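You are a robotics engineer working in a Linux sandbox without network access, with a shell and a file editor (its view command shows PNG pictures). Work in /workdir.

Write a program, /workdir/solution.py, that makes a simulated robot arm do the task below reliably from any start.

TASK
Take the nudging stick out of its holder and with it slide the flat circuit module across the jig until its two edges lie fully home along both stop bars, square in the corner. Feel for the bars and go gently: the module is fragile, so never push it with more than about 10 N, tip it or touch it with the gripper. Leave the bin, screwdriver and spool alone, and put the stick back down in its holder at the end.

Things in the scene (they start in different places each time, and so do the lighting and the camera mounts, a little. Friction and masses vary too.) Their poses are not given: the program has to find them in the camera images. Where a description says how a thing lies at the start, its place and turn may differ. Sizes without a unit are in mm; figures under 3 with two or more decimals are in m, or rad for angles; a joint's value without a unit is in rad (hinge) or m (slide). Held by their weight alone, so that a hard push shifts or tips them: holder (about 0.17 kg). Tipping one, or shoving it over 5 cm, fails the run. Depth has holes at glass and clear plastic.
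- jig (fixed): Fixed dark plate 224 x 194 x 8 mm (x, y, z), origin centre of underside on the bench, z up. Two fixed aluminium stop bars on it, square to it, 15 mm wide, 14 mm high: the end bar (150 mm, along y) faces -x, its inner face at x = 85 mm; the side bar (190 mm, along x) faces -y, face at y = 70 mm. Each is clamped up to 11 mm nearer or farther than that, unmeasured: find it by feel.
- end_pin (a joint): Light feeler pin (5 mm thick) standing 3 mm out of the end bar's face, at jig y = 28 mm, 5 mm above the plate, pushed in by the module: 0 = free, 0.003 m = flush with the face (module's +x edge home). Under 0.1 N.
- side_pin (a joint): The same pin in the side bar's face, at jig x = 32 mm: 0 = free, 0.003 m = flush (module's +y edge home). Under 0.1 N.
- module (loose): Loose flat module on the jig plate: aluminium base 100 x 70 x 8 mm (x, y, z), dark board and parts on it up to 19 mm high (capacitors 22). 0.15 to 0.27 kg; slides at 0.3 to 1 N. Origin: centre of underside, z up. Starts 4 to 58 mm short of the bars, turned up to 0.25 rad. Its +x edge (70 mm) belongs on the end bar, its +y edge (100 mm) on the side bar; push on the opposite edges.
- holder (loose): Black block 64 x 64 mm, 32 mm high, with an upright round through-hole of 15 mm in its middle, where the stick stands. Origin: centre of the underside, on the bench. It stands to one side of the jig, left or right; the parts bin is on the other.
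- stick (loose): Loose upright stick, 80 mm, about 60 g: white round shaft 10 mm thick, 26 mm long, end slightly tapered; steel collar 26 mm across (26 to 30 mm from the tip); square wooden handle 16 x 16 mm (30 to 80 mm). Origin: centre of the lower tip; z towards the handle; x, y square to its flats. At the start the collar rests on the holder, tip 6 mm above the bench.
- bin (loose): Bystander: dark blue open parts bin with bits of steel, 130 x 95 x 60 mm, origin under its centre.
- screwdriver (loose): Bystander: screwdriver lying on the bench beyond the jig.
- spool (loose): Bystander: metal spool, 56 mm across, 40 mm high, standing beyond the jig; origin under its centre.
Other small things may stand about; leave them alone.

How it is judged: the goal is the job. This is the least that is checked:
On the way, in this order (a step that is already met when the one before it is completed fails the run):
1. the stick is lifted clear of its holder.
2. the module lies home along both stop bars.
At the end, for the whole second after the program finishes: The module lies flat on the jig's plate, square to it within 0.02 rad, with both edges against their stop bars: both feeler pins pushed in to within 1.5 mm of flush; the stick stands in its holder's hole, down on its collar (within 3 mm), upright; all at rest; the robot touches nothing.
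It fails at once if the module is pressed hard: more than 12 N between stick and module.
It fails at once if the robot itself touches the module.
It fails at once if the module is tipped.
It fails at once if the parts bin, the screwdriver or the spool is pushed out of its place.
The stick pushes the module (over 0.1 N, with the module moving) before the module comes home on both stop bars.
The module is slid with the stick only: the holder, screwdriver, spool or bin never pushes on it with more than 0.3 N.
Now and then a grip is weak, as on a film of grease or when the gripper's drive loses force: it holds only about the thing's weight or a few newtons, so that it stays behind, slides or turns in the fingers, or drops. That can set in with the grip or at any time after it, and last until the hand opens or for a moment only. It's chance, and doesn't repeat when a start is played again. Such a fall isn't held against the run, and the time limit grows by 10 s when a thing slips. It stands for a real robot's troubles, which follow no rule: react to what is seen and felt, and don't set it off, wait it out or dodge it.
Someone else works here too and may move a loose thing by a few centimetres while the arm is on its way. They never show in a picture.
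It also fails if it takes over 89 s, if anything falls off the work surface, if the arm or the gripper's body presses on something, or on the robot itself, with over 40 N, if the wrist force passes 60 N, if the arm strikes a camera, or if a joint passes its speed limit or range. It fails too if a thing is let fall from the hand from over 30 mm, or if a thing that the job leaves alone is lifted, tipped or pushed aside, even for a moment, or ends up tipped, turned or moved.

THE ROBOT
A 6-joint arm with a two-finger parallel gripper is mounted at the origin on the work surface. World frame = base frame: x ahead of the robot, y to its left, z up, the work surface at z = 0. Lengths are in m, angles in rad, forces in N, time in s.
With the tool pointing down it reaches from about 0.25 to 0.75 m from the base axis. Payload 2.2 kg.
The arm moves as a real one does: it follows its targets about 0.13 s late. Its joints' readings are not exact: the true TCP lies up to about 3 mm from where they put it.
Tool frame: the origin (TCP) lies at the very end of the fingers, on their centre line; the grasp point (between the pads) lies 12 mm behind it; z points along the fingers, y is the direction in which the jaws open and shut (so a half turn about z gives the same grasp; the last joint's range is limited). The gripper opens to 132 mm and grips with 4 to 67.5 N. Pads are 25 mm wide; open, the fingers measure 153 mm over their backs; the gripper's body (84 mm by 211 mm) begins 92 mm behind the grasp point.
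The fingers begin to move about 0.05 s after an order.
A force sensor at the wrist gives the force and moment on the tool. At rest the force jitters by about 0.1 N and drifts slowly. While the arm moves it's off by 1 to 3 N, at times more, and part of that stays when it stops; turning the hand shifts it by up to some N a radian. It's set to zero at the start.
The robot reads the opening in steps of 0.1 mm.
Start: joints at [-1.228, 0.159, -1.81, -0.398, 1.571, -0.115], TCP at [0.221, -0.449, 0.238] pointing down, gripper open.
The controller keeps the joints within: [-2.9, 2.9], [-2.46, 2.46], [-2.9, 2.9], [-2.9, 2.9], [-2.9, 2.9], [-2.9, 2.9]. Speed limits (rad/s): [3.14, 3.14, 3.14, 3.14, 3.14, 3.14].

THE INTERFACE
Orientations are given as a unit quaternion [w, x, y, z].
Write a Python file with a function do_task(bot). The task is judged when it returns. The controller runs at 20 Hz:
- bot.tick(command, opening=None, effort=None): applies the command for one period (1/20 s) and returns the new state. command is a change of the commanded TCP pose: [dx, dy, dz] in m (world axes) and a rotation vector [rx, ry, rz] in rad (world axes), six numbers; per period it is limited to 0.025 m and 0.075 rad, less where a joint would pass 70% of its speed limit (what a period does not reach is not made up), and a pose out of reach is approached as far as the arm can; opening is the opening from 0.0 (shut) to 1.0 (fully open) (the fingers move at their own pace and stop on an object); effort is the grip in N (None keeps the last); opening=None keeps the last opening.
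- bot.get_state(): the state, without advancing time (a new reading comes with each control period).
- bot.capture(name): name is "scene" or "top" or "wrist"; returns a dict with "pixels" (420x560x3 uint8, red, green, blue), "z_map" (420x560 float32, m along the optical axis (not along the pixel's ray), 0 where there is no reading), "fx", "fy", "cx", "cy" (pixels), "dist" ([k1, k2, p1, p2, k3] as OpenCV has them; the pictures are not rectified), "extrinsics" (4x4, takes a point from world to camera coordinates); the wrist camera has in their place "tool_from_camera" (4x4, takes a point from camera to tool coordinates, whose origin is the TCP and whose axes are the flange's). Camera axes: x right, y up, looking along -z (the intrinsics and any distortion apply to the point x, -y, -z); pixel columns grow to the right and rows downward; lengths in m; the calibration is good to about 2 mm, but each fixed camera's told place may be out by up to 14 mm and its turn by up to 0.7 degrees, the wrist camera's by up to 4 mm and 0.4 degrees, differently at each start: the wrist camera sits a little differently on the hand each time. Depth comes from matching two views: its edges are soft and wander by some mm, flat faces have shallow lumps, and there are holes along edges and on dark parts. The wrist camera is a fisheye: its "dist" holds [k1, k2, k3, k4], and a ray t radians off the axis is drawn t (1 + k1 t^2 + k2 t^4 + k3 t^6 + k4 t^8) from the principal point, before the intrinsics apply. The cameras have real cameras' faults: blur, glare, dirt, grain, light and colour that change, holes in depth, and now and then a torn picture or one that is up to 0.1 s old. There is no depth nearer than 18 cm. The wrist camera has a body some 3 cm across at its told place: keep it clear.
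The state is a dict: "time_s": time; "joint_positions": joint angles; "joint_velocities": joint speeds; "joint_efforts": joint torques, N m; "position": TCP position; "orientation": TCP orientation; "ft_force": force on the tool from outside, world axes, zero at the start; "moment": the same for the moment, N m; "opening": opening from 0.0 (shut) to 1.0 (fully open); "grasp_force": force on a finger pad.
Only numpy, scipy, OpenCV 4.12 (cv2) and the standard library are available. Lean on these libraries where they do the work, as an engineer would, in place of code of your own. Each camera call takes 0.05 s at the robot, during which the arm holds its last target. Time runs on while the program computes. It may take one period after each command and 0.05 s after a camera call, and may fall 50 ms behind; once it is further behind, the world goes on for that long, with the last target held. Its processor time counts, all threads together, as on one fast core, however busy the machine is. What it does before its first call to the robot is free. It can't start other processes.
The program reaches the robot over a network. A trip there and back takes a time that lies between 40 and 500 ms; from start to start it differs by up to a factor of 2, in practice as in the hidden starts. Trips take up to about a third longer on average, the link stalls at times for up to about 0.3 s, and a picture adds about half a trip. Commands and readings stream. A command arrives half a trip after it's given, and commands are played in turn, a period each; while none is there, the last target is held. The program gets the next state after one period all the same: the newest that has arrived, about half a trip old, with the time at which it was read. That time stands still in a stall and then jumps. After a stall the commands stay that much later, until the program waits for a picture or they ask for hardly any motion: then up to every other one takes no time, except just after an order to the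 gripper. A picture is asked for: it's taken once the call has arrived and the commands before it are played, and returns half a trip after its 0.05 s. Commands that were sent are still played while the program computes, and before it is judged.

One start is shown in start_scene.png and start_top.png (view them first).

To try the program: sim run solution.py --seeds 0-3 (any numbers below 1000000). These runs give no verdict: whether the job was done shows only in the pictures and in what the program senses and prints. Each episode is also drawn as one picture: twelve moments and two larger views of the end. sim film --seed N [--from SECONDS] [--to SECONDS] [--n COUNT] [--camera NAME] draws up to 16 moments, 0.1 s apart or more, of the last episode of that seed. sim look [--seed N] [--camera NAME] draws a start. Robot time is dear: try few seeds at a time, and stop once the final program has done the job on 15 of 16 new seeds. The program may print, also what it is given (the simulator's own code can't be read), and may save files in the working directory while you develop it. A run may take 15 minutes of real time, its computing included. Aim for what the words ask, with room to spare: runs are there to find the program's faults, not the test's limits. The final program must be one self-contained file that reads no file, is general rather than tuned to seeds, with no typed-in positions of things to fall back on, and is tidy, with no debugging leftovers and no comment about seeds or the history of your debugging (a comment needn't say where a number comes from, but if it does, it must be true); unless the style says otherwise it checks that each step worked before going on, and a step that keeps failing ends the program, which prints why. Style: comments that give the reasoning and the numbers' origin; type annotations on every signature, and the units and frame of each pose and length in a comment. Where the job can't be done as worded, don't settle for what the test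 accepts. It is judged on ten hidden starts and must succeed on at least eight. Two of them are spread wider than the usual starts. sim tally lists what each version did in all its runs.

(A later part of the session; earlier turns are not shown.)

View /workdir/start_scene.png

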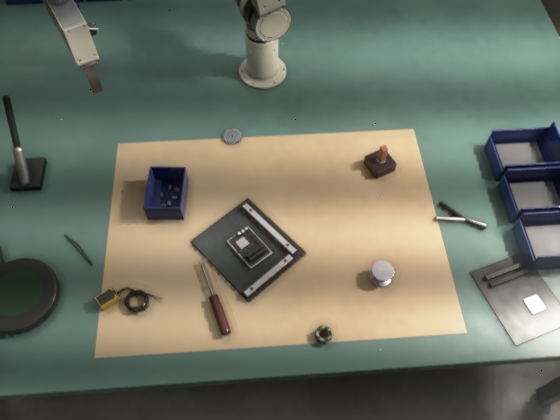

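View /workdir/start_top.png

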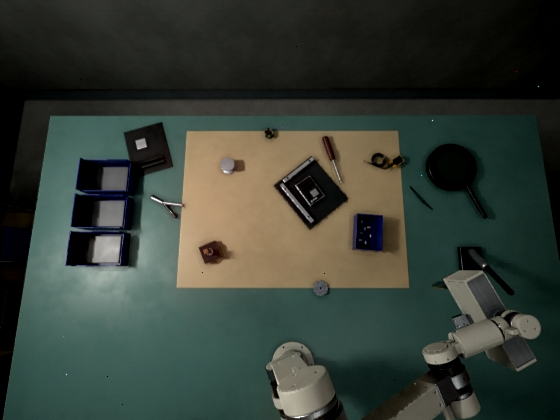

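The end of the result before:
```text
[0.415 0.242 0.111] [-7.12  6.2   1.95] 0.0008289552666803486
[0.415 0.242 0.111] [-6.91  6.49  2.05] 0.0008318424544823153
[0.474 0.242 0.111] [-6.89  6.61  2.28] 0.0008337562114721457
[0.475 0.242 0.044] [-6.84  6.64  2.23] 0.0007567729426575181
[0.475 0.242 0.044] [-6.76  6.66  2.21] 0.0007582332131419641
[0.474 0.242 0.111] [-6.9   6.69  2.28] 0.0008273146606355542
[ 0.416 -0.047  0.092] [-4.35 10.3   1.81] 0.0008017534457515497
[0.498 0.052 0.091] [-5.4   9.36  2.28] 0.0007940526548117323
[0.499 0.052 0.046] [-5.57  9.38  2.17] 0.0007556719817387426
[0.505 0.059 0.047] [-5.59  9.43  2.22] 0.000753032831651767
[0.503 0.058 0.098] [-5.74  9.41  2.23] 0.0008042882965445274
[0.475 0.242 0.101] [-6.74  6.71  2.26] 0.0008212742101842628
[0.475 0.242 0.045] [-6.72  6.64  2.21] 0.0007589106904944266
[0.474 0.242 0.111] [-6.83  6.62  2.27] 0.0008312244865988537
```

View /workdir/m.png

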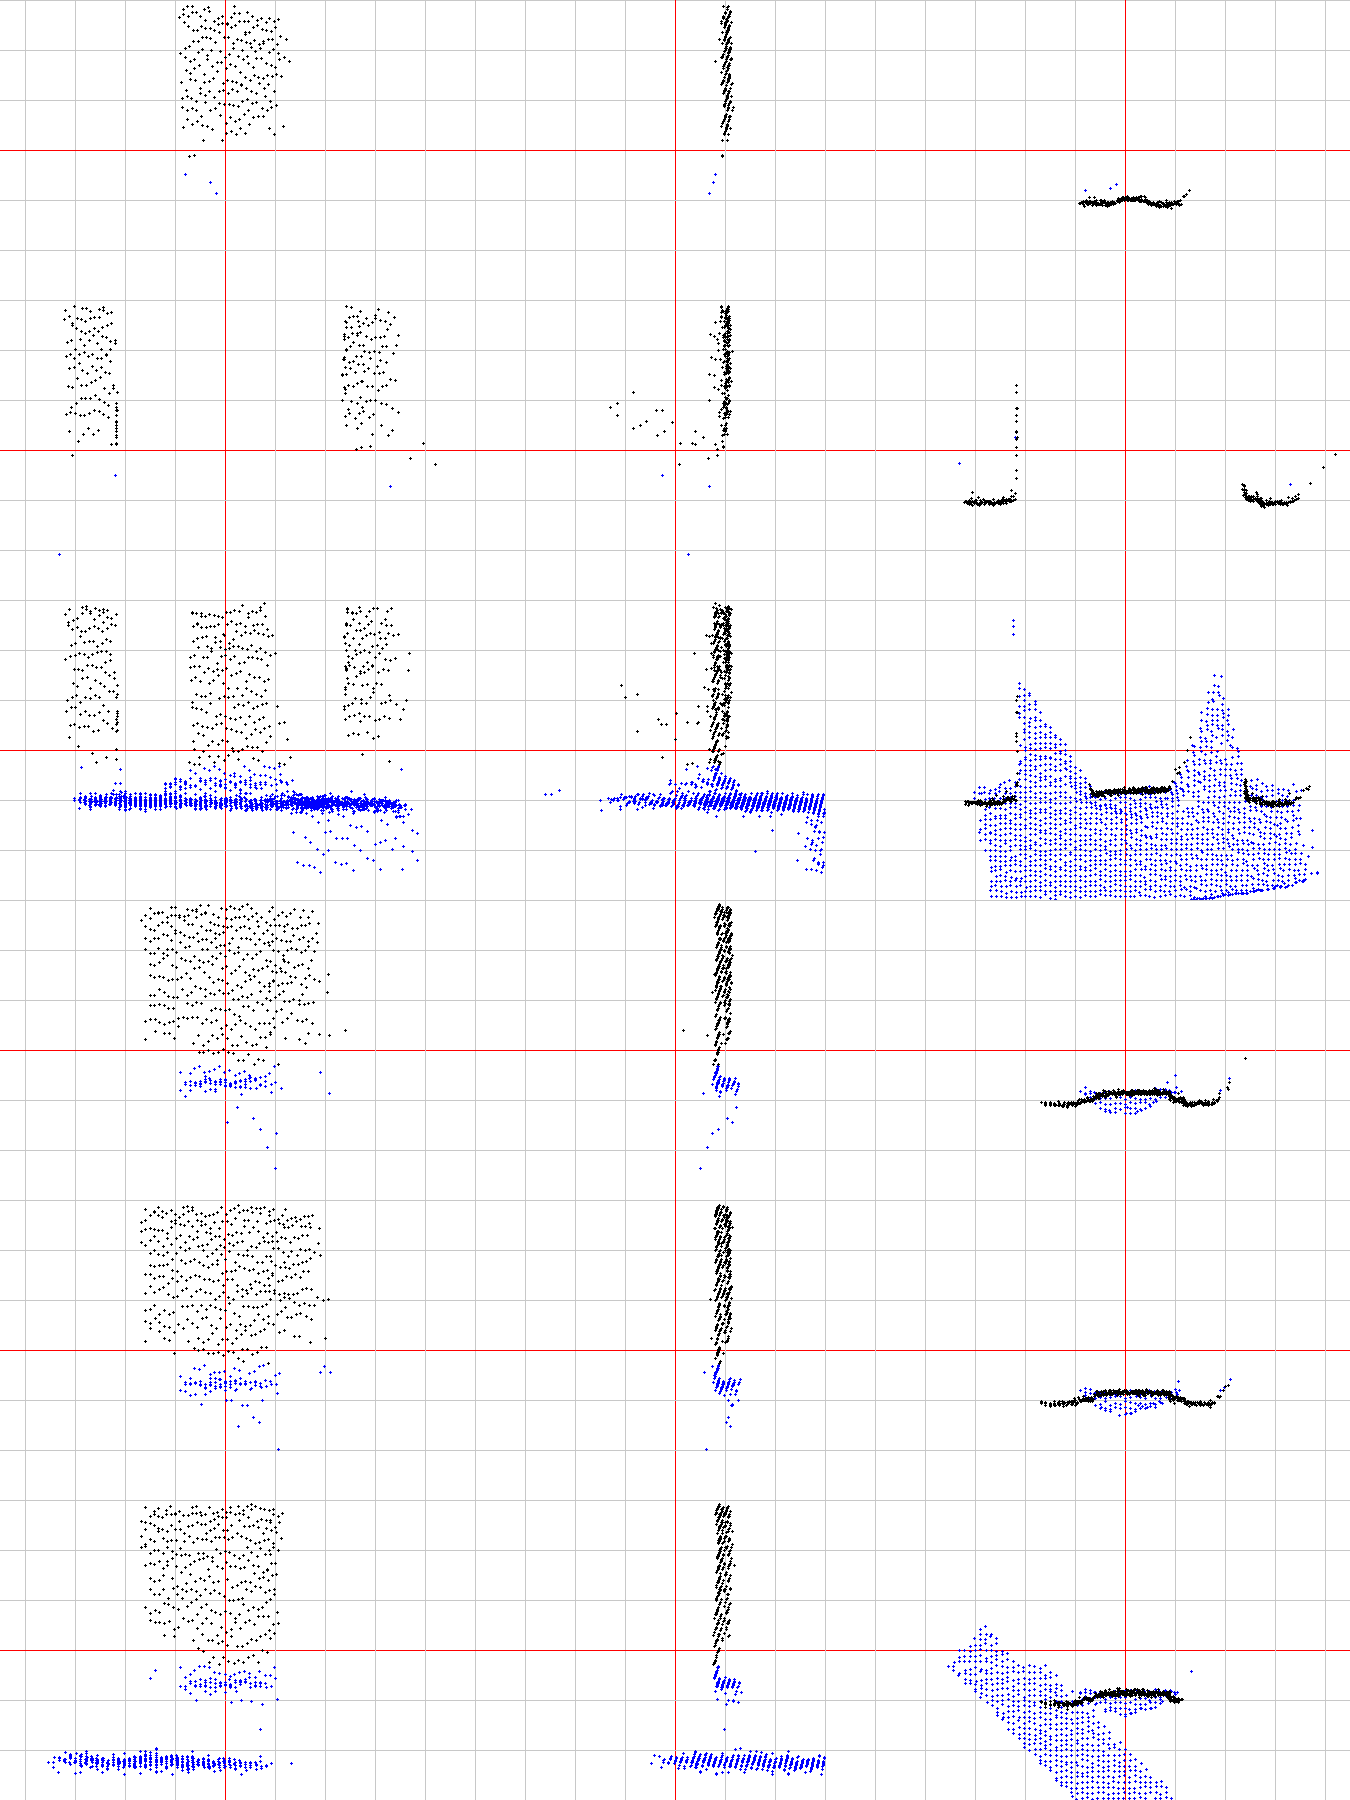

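```bash
cd /workdir; cat > solution.py <<'E'
"""Seat a circuit module in the corner of its jig with the nudging stick.

Plan: survey the bench with the wrist camera, take the stick, push the module
towards each bar in turn (looking before every push, feeling for the bar at its
end), and put the stick back.

Units are m, rad, N and s throughout. Frames:
  world  the robot's base frame, its z shifted at each look so that the bench,
         as the wrist camera sees it, is z = 0. Bench, things and held stick are
         all measured in one picture, so the arm's and the camera's errors of
         some mm cancel between them.
  tool   origin at the TCP, z along the fingers, y along the jaws' travel; the
         camera is on the +x side.
  jig    origin under the plate's centre, x towards the end bar, y towards the
         side bar.
A "pose" is (x, y, yaw) in the horizontal plane of the frame named with it.
"""
from __future__ import annotations

from dataclasses import dataclass
from typing import Any, Callable

import cv2
import numpy as np
from scipy.optimize import least_squares
from scipy.spatial.transform import Rotation
from scipy.special import expit
from scipy.stats import siegelslopes

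Array = np.ndarray

# Sizes from the task description (m; heights are world z).
PLATE = np.array([0.224, 0.194])
PLATE_TOP = 0.008
BAR_FACE = np.array([0.085, 0.070])  # nominal jig x of the end bar, y of the side bar
BAR_PLAY = 0.011
BAR_WIDTH = 0.015
BAR_TOP = PLATE_TOP + 0.014
PIN_AT = np.array([0.028, 0.032])  # end pin's jig y, side pin's jig x
MODULE = np.array([0.100, 0.070])
MODULE_BASE_TOP = PLATE_TOP + 0.008
MODULE_TOP = PLATE_TOP + 0.022
HOLDER = np.array([0.064, 0.064])
HOLDER_TOP = 0.032
SHAFT_RADIUS = 0.005
COLLAR_RADIUS = 0.013
COLLAR_TOP = 0.030  # along the stick, from its tip
STICK_LENGTH = 0.080
HANDLE_WIDTH = 0.016
PARKED_TIP = 0.006
PARKED_TOP = PARKED_TIP + STICK_LENGTH
FULL_OPENING = 0.132
FINGER_FACE = 0.0125  # tool x of the fingers' camera-side faces: half a pad's width
PERIOD = 0.05

# Choices.
OPEN_GAP = 0.046  # m between the pads: 15 mm of room each side of the handle
GRIP_FORCE = 60.0
GRIP_HEIGHT = PARKED_TIP + COLLAR_TOP + 0.007  # TCP's world z: deep, yet off the collar
CARRY_TIP = 0.046  # tip's world z in transit: 14 mm over holder and module
PUSH_TIP = PLATE_TOP + 0.0028  # tip's world z: off the plate, 5 mm of shaft on the base
STAND_OFF = 0.008  # m between shaft and module as the stick comes down
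HOME_FORCE = 3.0  # N: three times the most that sliding the module takes
SENSOR_TO_TCP = 0.23  # m, from moment over force with the stick pressed on a bar


class Failed(Exception):
    """A step kept failing; the message says which."""


class Dropped(Exception):
    """The stick is no longer between the fingers."""


class Slipped(Exception):
    """The stick has slid or turned in the fingers too far to work with."""


# ----------------------------------------------------------------- geometry

def heading(yaw: float) -> Array:
    """Unit vector (x, y) at the angle yaw."""
    return np.array([np.cos(yaw), np.sin(yaw)])


def wrap(angle: float, period: float = 2 * np.pi) -> float:
    """The equivalent of angle that is nearest to zero."""
    return (angle + period / 2) % period - period / 2


def into(pose: Array, xy: Array) -> Array:
    """Points (..., 2) from the frame that pose is given in to pose's own frame."""
    c, s = heading(pose[2])
    return (xy - pose[:2]) @ np.array([[c, -s], [s, c]])


def out_of(pose: Array, xy: Array) -> Array:
    """The inverse of into()."""
    c, s = heading(pose[2])
    return xy @ np.array([[c, s], [-s, c]]) + pose[:2]


def outside(pose: Array, size: Array, xy: Array) -> Array:
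    """How far (m) points lie outside a rectangle; negative inside it."""
    d = np.abs(into(pose, xy)) - size / 2
    return np.maximum(d[..., 0], d[..., 1])


def hand_down(yaw: float, pitch: float = 0.0) -> Rotation:
    """Tool-to-world rotation: fingers down, tool x at yaw, then pitched about tool y."""
    return Rotation.from_euler("ZXY", [yaw, np.pi, pitch])


def orientation_of(state: dict[str, Any]) -> Rotation:
    """Tool-to-world rotation in a robot state."""
    return Rotation.from_quat(np.roll(state["orientation"], -1))


# --------------------------------------------------------------- perception

@dataclass
class View:
    """The points of one wrist depth picture."""

    points: Array  # (n, 3), world
    eye: Array  # camera centre, world
    tcp: Array  # world
    near_hand: Array  # (m, 3), tool: the points within 0.1 m of the TCP

    def around(self, xy: Array, radius: float) -> View:
        """The part within a square about the world point xy."""
        d = np.abs(self.points[:, :2] - xy.astype(np.float32))
        keep = (d[:, 0] < radius) & (d[:, 1] < radius)
        return self.where(keep)

    def where(self, keep: Array) -> View:
        """The part picked by a mask over the points."""
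        return View(self.points[keep], self.eye, self.tcp, self.near_hand)

    def rays_at(self, z: float) -> Array:
        """World (x, y) at which each point's line of sight crosses the height z."""
        rays = self.points - self.eye
        return self.eye[:2] + rays[:, :2] * ((z - self.eye[2]) / rays[:, 2:])


class WristCamera:
    """Turns pictures into Views, correcting the camera's told mounting on the way."""

    def __init__(self) -> None:
        self.rays: Array | None = None  # per pixel, camera frame, at unit depth
        self.mount_errors: list[Array] = []  # m, tool frame, one per sight of the fingers

    def view(self, picture: dict[str, Any], state: dict[str, Any]) -> View | None:
        """The picture taken with the arm at rest in state; None if it shows no bench."""
        if self.rays is None:
            self.rays = self.pixel_rays(picture)
        depth = picture["z_map"].ravel()
        # Beyond 60 degrees off the axis (ray length 2) the fisheye resolves too little.
        valid = (depth > 0) & (np.abs(self.rays[:, 0]) < 1.75) & (np.abs(self.rays[:, 1]) < 1.75)
        mount = np.asarray(picture["tool_from_camera"], np.float32)
        in_tool = (self.rays[valid] * depth[valid, None]) @ mount[:3, :3].T + mount[:3, 3]
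        near = in_tool[np.einsum("ij,ij->i", in_tool, in_tool) < 0.1 ** 2]
        if abs(state["opening"] * FULL_OPENING - OPEN_GAP) < 0.002:
            self.calibrate(near)
        error = np.median(self.mount_errors, axis=0) if self.mount_errors else np.zeros(3)
        in_tool -= error.astype(np.float32)

        turn = orientation_of(state)
        tcp = np.array(state["position"], float)
        bench = self.bench_plane(turn.apply(in_tool[::13]) + [0, 0, tcp[2]])
        if bench is None:
            return None
        # Level about the TCP, which leaves what was measured on the fingers valid.
        turn = Rotation.from_rotvec([-bench[1], bench[0], 0]) * turn
        tcp[2] -= bench[2]
        points = in_tool @ turn.as_matrix().T.astype(np.float32) + tcp.astype(np.float32)
        return View(points, turn.apply(mount[:3, 3] - error) + tcp, tcp, near - error)

    @staticmethod
    def pixel_rays(picture: dict[str, Any]) -> Array:
        """(pixels, 3) lines of sight in the camera frame, scaled to unit depth."""
        rows, cols = picture["z_map"].shape
        u, v = np.meshgrid((np.arange(cols) - picture["cx"]) / picture["fx"],
                           (np.arange(rows) - picture["cy"]) / picture["fy"])
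        # The lens is radially symmetric, so one table of its polynomial inverts it.
        angle = np.linspace(1e-6, 1.4, 500)
        drawn = angle * np.polyval([*picture["dist"][3::-1], 1.0], angle ** 2)
        scale = np.interp(np.hypot(u, v), drawn, np.tan(angle) / drawn)
        return np.dstack([u * scale, -v * scale, -np.ones_like(u)]).reshape(-1, 3).astype(np.float32)

    def calibrate(self, near: Array) -> None:
        """Note how far the open fingertips (tool frame) appear from where they are."""
        x, y, z = near.T
        on_face = (np.abs(x - FINGER_FACE) < 0.008) & (z > -0.028) & (z < -0.007)
        faces = [near[on_face & (np.abs(side * y - OPEN_GAP / 2 - 0.005) < 0.012)] for side in (1, -1)]
        if min(len(face) for face in faces) < 30:
            return
        edges = np.array([np.percentile(face[:, 1], [5, 95]) for face in faces])
        if np.ptp(edges[:, 1] - edges[:, 0]) < 0.002:  # else a hole hides part of one finger
            seen_x = np.mean([np.percentile(face[:, 0], 60) for face in faces])
            self.mount_errors.append(np.array([seen_x - FINGER_FACE, edges.mean(), 0.0]))

    @staticmethod
    def bench_plane(points: Array) -> Array | None:
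        """(dz/dx, dz/dy, z) of the bench in points whose x, y count from the TCP."""
        points = points[(np.abs(points[:, 2]) < 0.02) & (np.hypot(points[:, 0], points[:, 1]) < 0.36)]
        # The lowest common level of each 8 cm cell is bench unless the jig fills the
        # cell; a robust plane through those starts the fit below the jig's plate.
        cells = np.floor(points[:, :2] / 0.08).astype(int) @ [1, 100]
        groups = [points[cells == cell] for cell in np.unique(cells)]
        lows = np.array([g[np.argsort(g[:, 2])[len(g) // 5]] for g in groups if len(g) >= 10])
        if len(lows) < 8:
            return None
        plane = least_squares(lambda p: lows[:, :2] @ p[:2] + p[2] - lows[:, 2],
                              [0.0, 0.0, np.median(lows[:, 2])], loss="cauchy", f_scale=0.002).x
        design = np.c_[points[:, :2], np.ones(len(points))]
        for band in (0.004, 0.003, 0.0025):
            on_bench = np.abs(design @ plane - points[:, 2]) < band
            plane = np.linalg.lstsq(design[on_bench], points[on_bench, 2], rcond=None)[0]
        return plane


def search_rectangle(xy: Array, votes: Array, size: Array, yaws: Array,
                     cell: float) -> tuple[Array, float]:
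    """Coarse pose (in the frame of xy) of the rectangle that best covers the points
    voting +1 and is ringed by those voting -1, and its score (1 is a perfect match)."""
    ring = 0.012
    reach = int(np.ceil((np.hypot(*size) / 2 + ring) / cell))
    corner = xy.min(axis=0)
    index = ((xy - corner) / cell).astype(int)
    shape = index.max(axis=0) + 1
    flat = np.ravel_multi_index(index.T, shape)
    total, count = (np.bincount(flat, w, shape.prod()).reshape(shape) for w in (votes, None))
    grid = (total / np.maximum(count, 1)).astype(np.float32)
    steps = np.arange(-reach, reach + 1) * cell
    offsets = np.dstack(np.meshgrid(steps, steps, indexing="ij"))
    best = (np.zeros(3), -1.0)
    for yaw in yaws:
        distance = outside(np.array([0, 0, yaw]), size, offsets)
        inner, rim = distance < 0, (distance >= 0) & (distance < ring)
        kernel = (0.6 * inner / inner.sum() - 0.4 * rim / rim.sum()).astype(np.float32)
        _, score, _, (col, row) = cv2.minMaxLoc(cv2.filter2D(grid, -1, kernel, borderType=cv2.BORDER_CONSTANT))
        if score > best[1]:
            best = (np.array([*(corner + (np.array([row, col]) + 0.5) * cell), yaw]), score)
    return best


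def fit_outline(view: View, distance: Callable[[Array, Array], Array], start: Array,
                low: float, top: float) -> tuple[Array, float]:
    """Refine the parameters of an upright block that rises from world z = low to top.

    distance(parameters, world xy) is the signed distance from its outline. A pixel is
    over half the block's height exactly if its line of sight passes through the upper
    half, which holds under blur and from any side. Returns the parameters and the
    share of the pixels near the outline that agree with them.
    """
    middle = (low + top) / 2
    at_top, at_middle = view.rays_at(top), view.rays_at(middle)
    raised = view.points[:, 2] > middle

    def miss(params: Array, pick: Array | slice) -> Array:
        return np.minimum(distance(params, at_top[pick]), distance(params, at_middle[pick]))

    params, agreement = np.array(start, float), 0.0
    for band, softness in ((0.009, 0.0015), (0.004, 0.0004)):
        near = np.flatnonzero(np.abs(miss(params, slice(None))) < band)
        if min(raised[near].sum(), (~raised[near]).sum()) < 15:
            return params, 0.0
        params = least_squares(lambda p: expit(-miss(p, near) / softness) - raised[near], params,
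                               x_scale="jac", ftol=1e-4, max_nfev=15).x
        agreement = float(np.mean((miss(params, near) < 0) == raised[near]))
    return params, agreement


def fit_block(view: View, start: Array, size: Array, low: float, top: float) -> Array | None:
    """World pose of a rectangular block near the pose start; None if it fits badly."""
    pose, agreement = fit_outline(view, lambda p, xy: outside(p, size, xy), start, low, top)
    return pose if agreement > 0.85 else None


def find_holder(view: View) -> Array | None:
    """World pose of the holder. Its 32 mm square top tells it from the 40 mm spool."""
    view = view.where(view.points[:, 2] < HOLDER_TOP + 0.012)  # the stick may hide part of it
    z = view.points[:, 2]
    votes = np.where(np.abs(z - HOLDER_TOP) < 0.004, 1.0, np.where(z < 0.005, -1.0, 0.0))
    if (votes > 0).sum() < 50:
        return None
    pose, score = search_rectangle(view.points[:, :2], votes, HOLDER, np.arange(6) * np.pi / 12, 0.004)
    return fit_block(view.around(pose[:2], 0.09), pose, HOLDER, 0.0, HOLDER_TOP) if score > 0.4 else None


def find_parked_stick(view: View, holder: Array) -> Array | None:
    """World pose of the handle's top, if the stick stands fully down in the holder."""
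    view = view.around(holder[:2], 0.07)
    on_top = view.points[(np.abs(view.points[:, 2] - PARKED_TOP) < 0.004)
                         & (np.hypot(*(view.points[:, :2] - holder[:2]).T) < 0.018)]
    if len(on_top) < 25 or abs(np.median(on_top[:, 2]) - PARKED_TOP) > 0.0025:
        return None
    view = view.where(view.points[:, 2] < PARKED_TOP + 0.005)
    size = np.full(2, HANDLE_WIDTH)
    centre = np.median(on_top[:, :2], axis=0)
    fits = [fit_outline(view, lambda p, xy: outside(p, size, xy), np.array([*centre, yaw]),
                        HOLDER_TOP, PARKED_TOP) for yaw in (-0.5, 0.0, 0.5)]
    return max(fits, key=lambda fit: fit[1])[0]


@dataclass
class Jig:
    """Where the jig and its bars are."""

    pose: Array  # world
    faces: Array  # jig x of the end bar's inner face, jig y of the side bar's


def bar_zone(xy: Array, axis: int) -> Array:
    """Mask of the jig-frame points where the bar across axis can be, short of its ends."""
    return ((np.abs(xy[:, axis] - BAR_FACE[axis] - BAR_WIDTH / 2) < BAR_PLAY + BAR_WIDTH / 2 + 0.008)
            & (np.abs(xy[:, 1 - axis] + 0.008) < (0.052, 0.070)[axis]))


def find_jig(view: View) -> Jig | None:
    """Search the whole view for the plate, then tell its way round by the bars."""
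    z = view.points[:, 2]
    votes = np.where(z < PLATE_TOP / 2, -1.0, np.where(z < MODULE_TOP, 1.0, 0.0))
    pose, score = search_rectangle(view.points[:, :2], votes, PLATE, np.arange(36) * np.pi / 36, 0.006)
    view = view.around(pose[:2], 0.18)
    pose = fit_block(view, pose, PLATE, 0.0, PLATE_TOP) if score > 0.5 else None
    if pose is None:
        return None
    tops = view.points[np.abs(view.points[:, 2] - BAR_TOP) < 0.0025, :2]
    options = []
    for turned in (pose, pose + [0, 0, np.pi]):
        xy = into(turned, tops)
        options.append((turned, [xy[bar_zone(xy, axis), axis] for axis in (0, 1)]))
    pose, bars = max(options, key=lambda option: min(map(len, option[1])))
    if min(map(len, bars)) < 60:
        return None
    return Jig(pose, np.array([np.median(bar) for bar in bars]) - BAR_WIDTH / 2)


def find_module(view: View, jig: Jig) -> tuple[Jig, Array] | None:
    """The jig as this close view shows it, and the module's pose in the jig frame."""
    view = view.around(jig.pose[:2], 0.17)
    view = view.where(view.points[:, 2] < MODULE_TOP + 0.004)  # not the stick and fingers
    xy, z = into(jig.pose, view.points[:, :2]), view.points[:, 2]
    field = (xy < jig.faces - 0.003).all(axis=1) & (xy > -PLATE / 2 - 0.02).all(axis=1)
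    if field.sum() < 500:
        return None
    votes = np.where(z[field] > (PLATE_TOP + MODULE_BASE_TOP) / 2, 1.0, -1.0)
    rough, score = search_rectangle(xy[field], votes, MODULE, np.linspace(-0.7, 0.7, 21), 0.003)
    if score < 0.4:
        return None
    module = np.array([*out_of(jig.pose, rough[:2]), jig.pose[2] + rough[2]])

    # Where module and bar touch, neither has an edge: each is fitted without the other.
    clear = outside(module, MODULE, view.points[:, :2]) > 0.005
    bars = view.where(clear & (bar_zone(xy, 0) | bar_zone(xy, 1)))

    def from_bars(pose: Array, world_xy: Array) -> Array:
        d = np.abs(into(pose, world_xy) - jig.faces - BAR_WIDTH / 2) - BAR_WIDTH / 2
        return np.minimum(d[:, 0], d[:, 1])

    pose, agreement = fit_outline(bars, from_bars, jig.pose, PLATE_TOP, BAR_TOP)
    if agreement < 0.85:
        return None
    field = (into(pose, view.points[:, :2]) < jig.faces - 0.003).all(axis=1)
    module = fit_block(view.where(field), module, MODULE, PLATE_TOP, MODULE_BASE_TOP)
    if module is None:
        return None
    return Jig(pose, jig.faces), np.array([*into(pose, module[:2]), module[2] - pose[2]])


@dataclass
class Hold:
    """How the stick sits in the hand. The pads fix it but for its place in tool x, z."""

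    tip: Array  # tool frame
    tilt: float  # about tool y: the angle from tool z to the direction of the tip


def find_hold(view: View) -> Hold | None:
    """Measure the held stick from the handle's camera-side face and the collar."""
    strip = view.near_hand[np.abs(view.near_hand[:, 1]) < 0.005][:, [0, 2]]  # tool x, z
    face = strip[(strip[:, 1] < 0.0) & (np.abs(strip[:, 0]) < 0.03)]
    if len(face) < 20:
        return None
    slope, x_at_tcp = siegelslopes(face[:, 0], face[:, 1])
    tilt = float(np.arctan(slope))
    along, across = np.array([np.sin(tilt), np.cos(tilt)]), np.array([np.cos(tilt), -np.sin(tilt)])
    origin = np.array([x_at_tcp, 0.0]) - across * HANDLE_WIDTH / 2  # on the stick's axis
    s, r = (strip - origin) @ along, (strip - origin) @ across
    collar = s[(r > HANDLE_WIDTH / 2 + 0.0015) & (r < COLLAR_RADIUS + 0.001) & (s > -0.01) & (s < 0.05)]
    if len(collar) < 8:
        return None
    # The first dense cluster is the collar; things on the bench may lie beyond it.
    collar = collar[collar < np.percentile(collar, 10) + 0.005]
    tip = origin + along * (np.median(collar) + COLLAR_TOP)
    return Hold(np.array([tip[0], 0.0, tip[1]]), tilt)


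# ------------------------------------------------------------------- motion

class Arm:
    """Streams Cartesian moves and keeps track of where they have sent the TCP."""

    def __init__(self, bot: Any) -> None:
        self.bot = bot
        self.camera = WristCamera()
        self.state = bot.get_state()
        self.position = np.array(self.state["position"], float)  # world
        self.rotation = orientation_of(self.state)  # tool to world
        self.z_shift = 0.0  # world z less the z that the robot reports
        self.fresh = True  # whether the last period brought a new reading
        self.holding = False
        self.picture_times: list[float] = []

    def step(self, shift: Array | None = None, turn: Array | None = None,
             gap: float | None = None) -> None:
        """One period: shift (m) and turn (rotation vector) in world axes; jaw gap in m."""
        shift, turn = (np.zeros(3) if v is None else v for v in (shift, turn))
        before = self.state["time_s"]
        self.state = self.bot.tick([*shift, *turn], None if gap is None else gap / FULL_OPENING, GRIP_FORCE)
        self.fresh = self.state["time_s"] > before
        self.position = self.position + shift
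        self.rotation = Rotation.from_rotvec(turn) * self.rotation
        if self.holding and self.gap() < HANDLE_WIDTH / 2:
            self.holding = False
            raise Dropped

    def gap(self) -> float:
        """Measured distance between the pads (m)."""
        return self.state["opening"] * FULL_OPENING

    def measured(self) -> Array:
        """Measured TCP position (world)."""
        return self.state["position"] + np.array([0, 0, self.z_shift])

    def delay(self) -> float:
        """Time (s) from giving a command to reading its effect: a picture takes about
        a trip more than its period, and the arm follows 0.13 s late."""
        return float(np.median(self.picture_times)) - PERIOD + 0.13

    def move(self, position: Array, rotation: Rotation | None = None, speed: float = 0.28) -> None:
        """Straight, eased move of the TCP (world) at a mean speed in m/s. Its peak is
        1.5 times that; with 0.85 rad/s of turn it stays under the limits per period."""
        shift = position - self.position
        turn = np.zeros(3) if rotation is None else (rotation * self.rotation.inv()).as_rotvec()
        distance = np.linalg.norm(shift)
        # The last term keeps the acceleration under 1.5 m/s^2.
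        duration = max(distance / speed, np.linalg.norm(turn) / 0.85, 2 * np.sqrt(distance))
        u = np.linspace(0, 1, int(duration / PERIOD) + 2)
        for share in np.diff(u * u * (3 - 2 * u)):
            self.step(shift * share, turn * share)

    def rise_to(self, z: float) -> None:
        """Go straight up to world z, unless the TCP is above it."""
        if self.position[2] < z:
            self.move(np.array([*self.position[:2], z]))

    def settle(self) -> None:
        """Wait until the readings show the arm at rest, and count on from there."""
        until = self.state["time_s"] + self.delay() if self.picture_times else 0.0
        for waited in range(40):
            self.step()
            arrived = np.linalg.norm(self.measured() - self.position) < 0.003 or waited > 20
            still = np.abs(self.state["joint_velocities"]).max() < 0.012
            if self.fresh and arrived and still and self.state["time_s"] >= until:
                break
        self.position, self.rotation = self.measured(), orientation_of(self.state)

    def look(self) -> View:
        """A wrist picture with the arm at rest; the world's z is re-based on it."""
        self.settle()
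        for _ in range(4):
            before = self.state["time_s"]
            picture = self.bot.capture("wrist")
            self.state = self.bot.get_state()
            self.picture_times.append(max(self.state["time_s"] - before, PERIOD))
            view = self.camera.view(picture, self.state)
            if view is not None:
                self.z_shift = view.tcp[2] - self.state["position"][2]
                self.position = view.tcp.copy()
                return view
        raise Failed("the wrist camera does not show the bench")

    def set_gap(self, gap: float) -> None:
        """Open or shut the jaws to gap (m) and wait until they arrive or grip."""
        self.holding = False
        for _ in range(30):
            self.step(gap=gap)
            if abs(self.gap() - gap) < 0.002 or (gap == 0 and self.state["grasp_force"] > 0.8 * GRIP_FORCE):
                break

    def feel(self, direction: Array, legs: list[tuple[float, float]], limit: float,
             force: Callable[[dict[str, Any]], float]) -> bool:
        """Advance along a world direction through legs of (length in m, speed in m/s);
        stop and return True once force(state) has risen by limit (N). While the link
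        stalls the arm waits, so that it never travels far unfelt."""
        zero = force(self.state)
        for length, speed in legs:
            while length > 1e-6:
                advance = min(length, speed * PERIOD) if self.fresh else 0.0
                self.step(direction * advance)
                length -= advance
                if force(self.state) - zero > limit:
                    return True
        for _ in range(int(self.delay() / PERIOD) + 1):
            self.step()
            if force(self.state) - zero > limit:
                return True
        return False

    def lower(self, legs: list[tuple[float, float]], limit: float = 5.0) -> bool:
        """feel() downwards. The default limit is over the sensor's 3 N error in motion."""
        return self.feel(np.array([0, 0, -1.0]), legs, limit, lambda state: state["ft_force"][2])


def reachable_yaw(yaw: float, xy: Array) -> float:
    """yaw, or the same grip half a turn round if the last joint (which stands at the
    bearing of the world point xy less the yaw) would come near its 2.9 rad limit."""
    return yaw if abs(wrap(yaw - np.arctan2(xy[1], xy[0]))) < 2.5 else yaw + np.pi


# ------------------------------------------------------------------ the job

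class Job:
    """The steps of the task and what is known of the scene."""

    def __init__(self, bot: Any) -> None:
        self.arm = Arm(bot)
        self.holder = np.zeros(3)  # pose, world; set by survey()
        self.jig = Jig(np.zeros(3), BAR_FACE)  # set by survey()
        self.module = np.zeros(3)  # pose, jig frame; set by survey()
        self.hold = Hold(np.zeros(3), 0.0)  # set by take_stick()
        self.seated = False

    def run(self) -> None:
        """Do the task, starting over from the holder when the stick slips."""
        self.survey()
        for _ in range(5):
            try:
                if not self.seated:
                    self.take_stick()
                    self.seat_module()
            except Slipped:
                print("the stick slipped in the fingers: parking it for a new grip")
            except Dropped:
                raise Failed("dropped")
            self.park_stick()
            if self.seated:
                return
        raise Failed("the stick keeps slipping")

    def survey(self) -> None:
        """Find holder, jig and module from high over the near edge of the arm's reach."""
        holder = jig = None
        self.arm.step(gap=OPEN_GAP)
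        for bearing in (0.0, 0.0, 0.5, -0.5):
            self.arm.move(np.array([*0.35 * heading(bearing), 0.25]), hand_down(bearing))
            view = self.arm.look()
            radius = np.hypot(view.points[:, 0], view.points[:, 1])
            view = view.where((radius > 0.2) & (radius < 0.85) & (view.points[:, 2] > -0.01))
            if holder is None:
                holder = find_holder(view)
            if jig is None and (rough := find_jig(view)) is not None:
                if (found := find_module(view, rough)) is not None:
                    jig, self.module = found
            if holder is not None and jig is not None:
                self.holder, self.jig = holder, jig
                return
        raise Failed("the holder was not found" if holder is None else "jig or module was not found")

    def look_at_holder(self, yaw: float, back: float, height: float) -> View:
        """Update the holder's pose from a picture with the TCP at world z = height and
        back (m) short of it along tool x. Follows the holder if it has been moved."""
        for attempt in range(5):
            expected = self.holder[:2]
            self.arm.rise_to(height - 0.002)
            # From higher up, a holder that is hidden by the hand comes into sight.
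            spot = expected - (back + 0.015 * (attempt // 2)) * heading(yaw)
            self.arm.move(np.array([*spot, height + 0.03 * (attempt // 2)]), hand_down(yaw))
            view = self.arm.look()
            holder = find_holder(view.around(expected, 0.15))
            if holder is not None:
                self.holder = holder
                if np.linalg.norm(holder[:2] - expected) < 0.012:
                    return view
        raise Failed("the holder was lost from sight")

    def take_stick(self) -> None:
        """Grip the handle across two flats and lift the stick clear of the holder."""
        arm = self.arm
        bearing = np.arctan2(self.holder[1], self.holder[0])
        yaw = bearing
        for _ in range(6):
            # The camera is 77 mm ahead of the TCP: 60 mm back, it looks straight down on
            # the handle, 0.22 m away and so beyond the least distance for depth.
            stick = find_parked_stick(self.look_at_holder(yaw, 0.06, 0.11), self.holder)
            if stick is None:
                continue
            yaw += wrap(stick[2] - yaw, np.pi / 2)
            arm.move(np.array([*stick[:2], 0.11]), hand_down(yaw))
            again = find_parked_stick(arm.look(), stick)  # has anyone moved it meanwhile?
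            if again is None or np.linalg.norm(again[:2] - stick[:2]) > 0.005:
                continue
            arm.move(np.array([*stick[:2], PARKED_TOP + 0.006]))
            if arm.lower([(arm.position[2] - GRIP_HEIGHT, 0.06)], 8.0):
                continue
            arm.set_gap(0.0)
            if abs(arm.gap() - HANDLE_WIDTH) < 0.003:
                arm.move(arm.position + [0, 0, CARRY_TIP - PARKED_TIP], speed=0.06)
                hold = self.measure_hold(arm.look())
                if hold is not None:
                    self.hold, arm.holding = hold, True
                    self.check_hold()
                    return
            print("the stick did not come along: gripping again")
            arm.set_gap(OPEN_GAP)
        raise Failed("the stick could not be taken out of its holder")

    def measure_hold(self, view: View) -> Hold | None:
        """The stick's place in the hand, with new pictures if depth holes hide it."""
        for _ in range(3):
            if self.arm.gap() < HANDLE_WIDTH / 2:
                return None
            hold = find_hold(view)
            if hold is not None:
                return hold
            view = self.arm.look()
        return None

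    def check_hold(self) -> None:
        """Raise Slipped unless the stick still sits about as it was gripped."""
        slide = self.hold.tip[2] - (GRIP_HEIGHT - PARKED_TIP)
        if abs(self.hold.tilt) > 0.07 or slide > 0.010:
            raise Slipped

    def carry_to(self, xy: Array, rotation: Rotation) -> None:
        """Bring the stick's tip over the world point xy at carrying height."""
        target = np.array([*xy, CARRY_TIP]) - rotation.apply(self.hold.tip)
        self.arm.rise_to(target[2] - 0.002)
        self.arm.move(target, rotation)

    def look_at_module(self) -> None:
        """Update jig, module and hold from where the hand is."""
        for _ in range(4):
            view = self.arm.look()
            self.hold = self.measure_hold(view) or self.hold
            self.check_hold()
            found = find_module(view, self.jig)
            if found is not None:
                self.jig, self.module = found
                return
        raise Failed("the module was lost from sight")

    def gaps(self) -> Array:
        """How far (m, along jig x and y) the module's centre is from its home."""
        return self.jig.faces - MODULE / 2 - self.module[:2]

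    def covers_pin(self, axis: int) -> bool:
        """Whether the module would meet that bar's pin head on. If it were pushed home
        beside the pin, it would catch on it when slid along the bar."""
        side = 1 - axis
        return self.module[side] + MODULE[side] / 2 > PIN_AT[axis] + 0.008 + abs(self.module[2]) * MODULE[axis] / 2

    def push_start(self, axis: int) -> Array:
        """Jig-frame point at which the stick comes down for a push along axis."""
        side, turn = 1 - axis, self.module[2]
        lean = turn if axis == 0 else -turn  # the module's turn, from axis towards side
        # Pushing off centre, towards the corner that lags, turns the module square.
        offset = np.clip(0.07 * lean, -0.015, 0.015)
        start = self.module[:2].copy()
        start[side] += offset
        start[axis] -= (MODULE[axis] / 2 + SHAFT_RADIUS + STAND_OFF) / np.cos(turn) + offset * np.tan(lean)
        return start

    def seat_module(self) -> None:
        """Push towards each bar in turn until both have been felt and no gap is seen."""
        felt = [False, False]
        axis = max((0, 1), key=lambda a: (self.covers_pin(a), self.gaps()[a]))
        for _ in range(8):
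            self.line_up(axis)
            before = self.module.copy()
            felt[axis] = self.push(axis)
            # A long push may have drawn the module off the other bar; after a short
            # one it is worth checking whether the job is done.
            if all(felt) and abs(self.module[axis] - before[axis]) < 0.005:
                self.look_at_module()
                if self.gaps().max() < 0.0012 and abs(self.module[2]) < 0.015:
                    self.seated = True
                    return
            axis = 1 - axis
        raise Failed(f"the module does not come home: gaps {self.gaps()} m")

    def line_up(self, axis: int) -> None:
        """Hover over the start of the push, by a picture taken from nearly there.

        The jaws' axis is laid along the push, so that the pads' faces take the load
        and not friction, and the camera is on the side of the other bar."""
        for _ in range(4):
            start = out_of(self.jig.pose, self.push_start(axis))
            rotation = hand_down(reachable_yaw(self.jig.pose[2] + (np.pi / 2, 0.0)[axis], start))
            self.carry_to(start, rotation)
            self.look_at_module()
            seen = out_of(self.jig.pose, self.push_start(axis))
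            if np.linalg.norm(seen - start) < 0.02:
                self.carry_to(seen, rotation)
                return
        raise Failed("the module does not stay in one place")

    def push(self, axis: int) -> bool:
        """Come down, push along a jig axis and rise; True if the bar was felt."""
        arm = self.arm
        forward = np.array([*heading(self.jig.pose[2] + axis * np.pi / 2), 0.0])
        to_bar = self.covers_pin(axis)
        # Stick travel at which the module lies flat on the bar, and how much earlier
        # its leading corner may touch.
        travel = self.jig.faces[axis] - MODULE[axis] - SHAFT_RADIUS - self.push_start(axis)[axis]
        squaring = abs(np.sin(self.module[2])) * (MODULE[1 - axis] / 2 + 0.015)
        doubt = 0.0025  # m: about twice the error of the camera and the arm together
        # Contact stiffens by up to 6 N/mm (measured on a bar), so 0.7 mm of travel
        # within the delay adds about 4 N to HOME_FORCE.
        creep = min(0.003, 0.0007 / arm.delay())
        marks = [(travel - doubt - squaring - 0.002, 0.025), (travel - doubt, 0.008), (travel + 2 * doubt, creep)]
        if not to_bar:
            marks = [(travel - squaring - 0.008, 0.025)]
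        ends = np.maximum.accumulate([0.0] + [end for end, _ in marks])
        legs = [(length, speed) for length, (_, speed) in zip(np.diff(ends), marks)]

        hover = arm.position[2]
        drop = hover + arm.rotation.apply(self.hold.tip)[2] - PUSH_TIP
        if arm.lower([(drop - 0.006, 0.06), (0.006, 0.025)]):
            arm.rise_to(hover)
            return False

        # The wrist moment over the stick's long lever gives the side force to about
        # 0.2 N, where the force reading itself wanders by 1 to 3 N.
        lever = SENSOR_TO_TCP + self.hold.tip[2]
        moment_axis = np.cross([0, 0, 1.0], forward) / lever
        origin = arm.position.copy()
        stopped = arm.feel(forward, legs, HOME_FORCE, lambda state: state["moment"] @ moment_axis)
        short = travel - (arm.position - origin) @ forward
        # Back off briskly and level: under load the joints stick for some mm, and rising
        # while still pressing would lift the module's edge.
        for _ in range(4):
            arm.step(-0.002 * forward)
        arm.step()
        arm.rise_to(hover)

        home = stopped and abs(short) < 2 * doubt
        self.module[axis] = self.jig.faces[axis] - MODULE[axis] / 2 - (0.0 if home else max(short, 0.0))
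        if home:
            self.module[2] = 0.0
        return home

    def park_stick(self) -> None:
        """Put the stick down in the holder's hole, let go and check that it stands."""
        arm = self.arm
        x_axis = arm.rotation.apply([1, 0, 0])
        yaw = reachable_yaw(np.arctan2(x_axis[1], x_axis[0]), self.holder[:2])
        for nudge in np.array([(0, 0), (0, 0), (1, 0), (-1, 0), (0, 1), (0, -1)]) * 0.003:
            view = self.look_at_holder(yaw, 0.05, CARRY_TIP + self.hold.tip[2] + 0.004)
            self.hold = self.measure_hold(view) or self.hold
            if self.insert(self.holder[:2] + nudge, hand_down(yaw, -self.hold.tilt)):
                break
            print("the stick missed the hole: looking again")
        else:
            raise Failed("the stick does not go into the holder")
        arm.set_gap(OPEN_GAP)
        for _ in range(3):
            if find_parked_stick(self.look_at_holder(yaw, 0.06, 0.11), self.holder) is not None:
                return
        raise Failed("the stick does not stand in the holder")

    def insert(self, hole: Array, rotation: Rotation) -> bool:
        """Lower the tip into the hole at world (x, y); False if it is stopped early."""
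        arm = self.arm
        above = np.array([*hole, HOLDER_TOP + 0.005]) - rotation.apply(self.hold.tip)
        self.carry_to(hole, rotation)
        arm.move(above)
        arm.settle()
        arm.move(above)  # takes out what the joints' friction left over
        # Slowly past the rim and for the last mm, where the collar lands.
        blocked = arm.lower([(0.011, 0.012), (HOLDER_TOP - PARKED_TIP - 0.009, 0.03), (0.003, 0.008)])
        tip_height = arm.measured()[2] + rotation.apply(self.hold.tip)[2]
        if blocked and tip_height > PARKED_TIP + 0.010:
            arm.rise_to(above[2] + 0.005)
            return False
        return True


def do_task(bot: Any) -> None:
    """Entry point."""
    try:
        Job(bot).run()
    except Failed as reason:
        print(f"gave up: {reason}")
    else:
        print("done: the module is home and the stick is in its holder")
E
cat > mkdev.py <<'E'
# builds dev.py = solution.py + recorder (+ optional fault injection)
import sys
src=open('solution.py').read()
src+='''
import pickle as _p, time as _t, traceback as _tb, os as _os
_ev=[]
class _Rec:
    def __init__(s,b): s.b=b; s.log=[]; s.caps=[]; s.tag=''; s.t=0
    def get_state(s): return s.b.get_state()
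    def tick(s,c,o=None,e=None):
        c,o,e=_inject(s,c,o,e)
        st=s.b.tick(c,o,e); s.t=st['time_s']; s.log.append((s.tag,np.array(c),st)); return st
    def capture(s,n):
        c=s.b.capture(n); s.caps.append((s.tag,c,s.b.get_state())); return c
def _inject(s,c,o,e): return c,o,e
_r=None
def _trace(name,show):
    f=getattr(Job,name)
    def g(self,*a):
        global _job
        _job=self
        old=_r.tag;_r.tag=name;n=len(_r.log)
        try:
            v=f(self,*a);print(f"{_r.t:5.1f} {name}",show(self,a,v,_r.log[n:]));return v
        finally:_r.tag=old
    setattr(Job,name,g)
def _mm(x): return np.round(np.asarray(x)*1e3,1).tolist()
def _pk(l):
    M=np.array([x[2]['moment'] for x in l]);F=np.array([x[2]['ft_force'] for x in l])
    return f"side {np.linalg.norm((M-M[0])[:,:2],axis=1).max()/.263:.1f}N fz {(F-F[0])[:,2].max():.1f}"
_trace('survey',lambda s,a,v,l:(_mm(s.holder),_mm(s.jig.pose),_mm(s.jig.faces),_mm(s.gaps()),round(s.module[2],3),'delay',round(s.arm.delay(),2)))
_trace('take_stick',lambda s,a,v,l:(_mm(s.holder),_mm(s.hold.tip),round(s.hold.tilt,3),'mount',_mm(s.arm.camera.mount_errors[-1:]),len(s.arm.camera.mount_errors)))
_trace('look_at_module',lambda s,a,v,l:('gaps',_mm(s.gaps()),round(float(s.module[2]),3),'hold',_mm(s.hold.tip),round(s.hold.tilt,3)))
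_trace('push',lambda s,a,v,l:(a,bool(v),_pk(l),'short',_mm(getattr(s,'_short',0))))
_trace('insert',lambda s,a,v,l:(_mm(a[0]),v,_pk(l),'hold',_mm(s.hold.tip),round(s.hold.tilt,3)))
_trace('park_stick',lambda s,a,v,l:_mm(s.holder))
_orig=do_task
def do_task(bot):
    global _r
    _r=_Rec(bot)
    try: _orig(_r)
    except Exception: print(_tb.format_exc())
    n=f"d/r_{int(_t.time()*10)%10**7}_{_os.getpid()}.pkl"; print(n)
    _p.dump((_r.log,_r.caps),open(n,'wb'))
'''
src=src.replace("        # Back off briskly","        self._short=short\n        # Back off briskly")
if len(sys.argv)>1: src+=open(sys.argv[1]).read()
open('dev.py','w').write(src)
E
cat > t0.py <<'E'
import pickle,glob,time,numpy as np
from solution import *
np.set_printoptions(precision=4,suppress=True)
o=pickle.load(open(sorted(glob.glob('d/p0*'))[-1],'rb'))
cam=WristCamera()
def T(f,*a):
    t=time.process_time();r=f(*a);print(f.__name__,round(time.process_time()-t,3),r if f.__name__!='view' else '');return r
for c,s in o['w'][:3]:
    v=T(cam.view,c,s);r=np.hypot(*v.points[:,:2].T);v=v.where((r>.2)&(r<.85)&(v.points[:,2]>-.01))
    h=T(find_holder,v);j=T(find_jig,v);m=T(find_module,v,j)
o=pickle.load(open('d/p1.pkl','rb'))
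for i,(c,s) in enumerate(o['w']):
    print('--',i,s['position']);v=cam.view(c,s)
    if i in(6,7,8,10):T(find_module,v,j)
    else:
        hh=T(find_holder,v.around(h[:2],.15))
        if hh is not None:T(find_parked_stick,v,hh)
    T(find_hold,v)
print(cam.mount_errors)
E
OMP_NUM_THREADS=1 OPENBLAS_NUM_THREADS=1 python3 t0.py
```

```text
view 0.054 
find_holder 0.057 [ 0.4734  0.2419 -0.0815]
find_jig 0.215 Jig(pose=array([ 0.5033, -0.0456,  5.5084]), faces=array([0.0907, 0.0793]))
find_module 0.055 (Jig(pose=array([ 0.5037, -0.046 ,  5.5096]), faces=array([0.0907, 0.0793])), array([ 0.0074, -0.0113, -0.1634]))
view 0.018 
find_holder 0.05 [ 0.4745  0.2427 -0.0991]
find_jig 0.13 Jig(pose=array([ 0.5041, -0.0458,  5.5111]), faces=array([0.0909, 0.0794]))
find_module 0.072 (Jig(pose=array([ 0.5042, -0.046 ,  5.512 ]), faces=array([0.0909, 0.0794])), array([ 0.0076, -0.0112, -0.1662]))
view 0.018 
find_holder 0.052 [ 0.4745  0.2419 -0.0719]
find_jig 0.108 None
Traceback (most recent call last):
  File "/workdir/t0.py", line 10, in <module>
    h=T(find_holder,v);j=T(find_jig,v);m=T(find_module,v,j)
                                         ~^^^^^^^^^^^^^^^^^
  File "/workdir/t0.py", line 7, in T
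    t=time.process_time();r=f(*a);print(f.__name__,round(time.process_time()-t,3),r if f.__name__!='view' else '');return r
                            ~^^^^
  File "/workdir/solution.py", line 343, in find_module
    view = view.around(jig.pose[:2], 0.17)
                       ^^^^^^^^
AttributeError: 'NoneType' object has no attribute 'pose'
```

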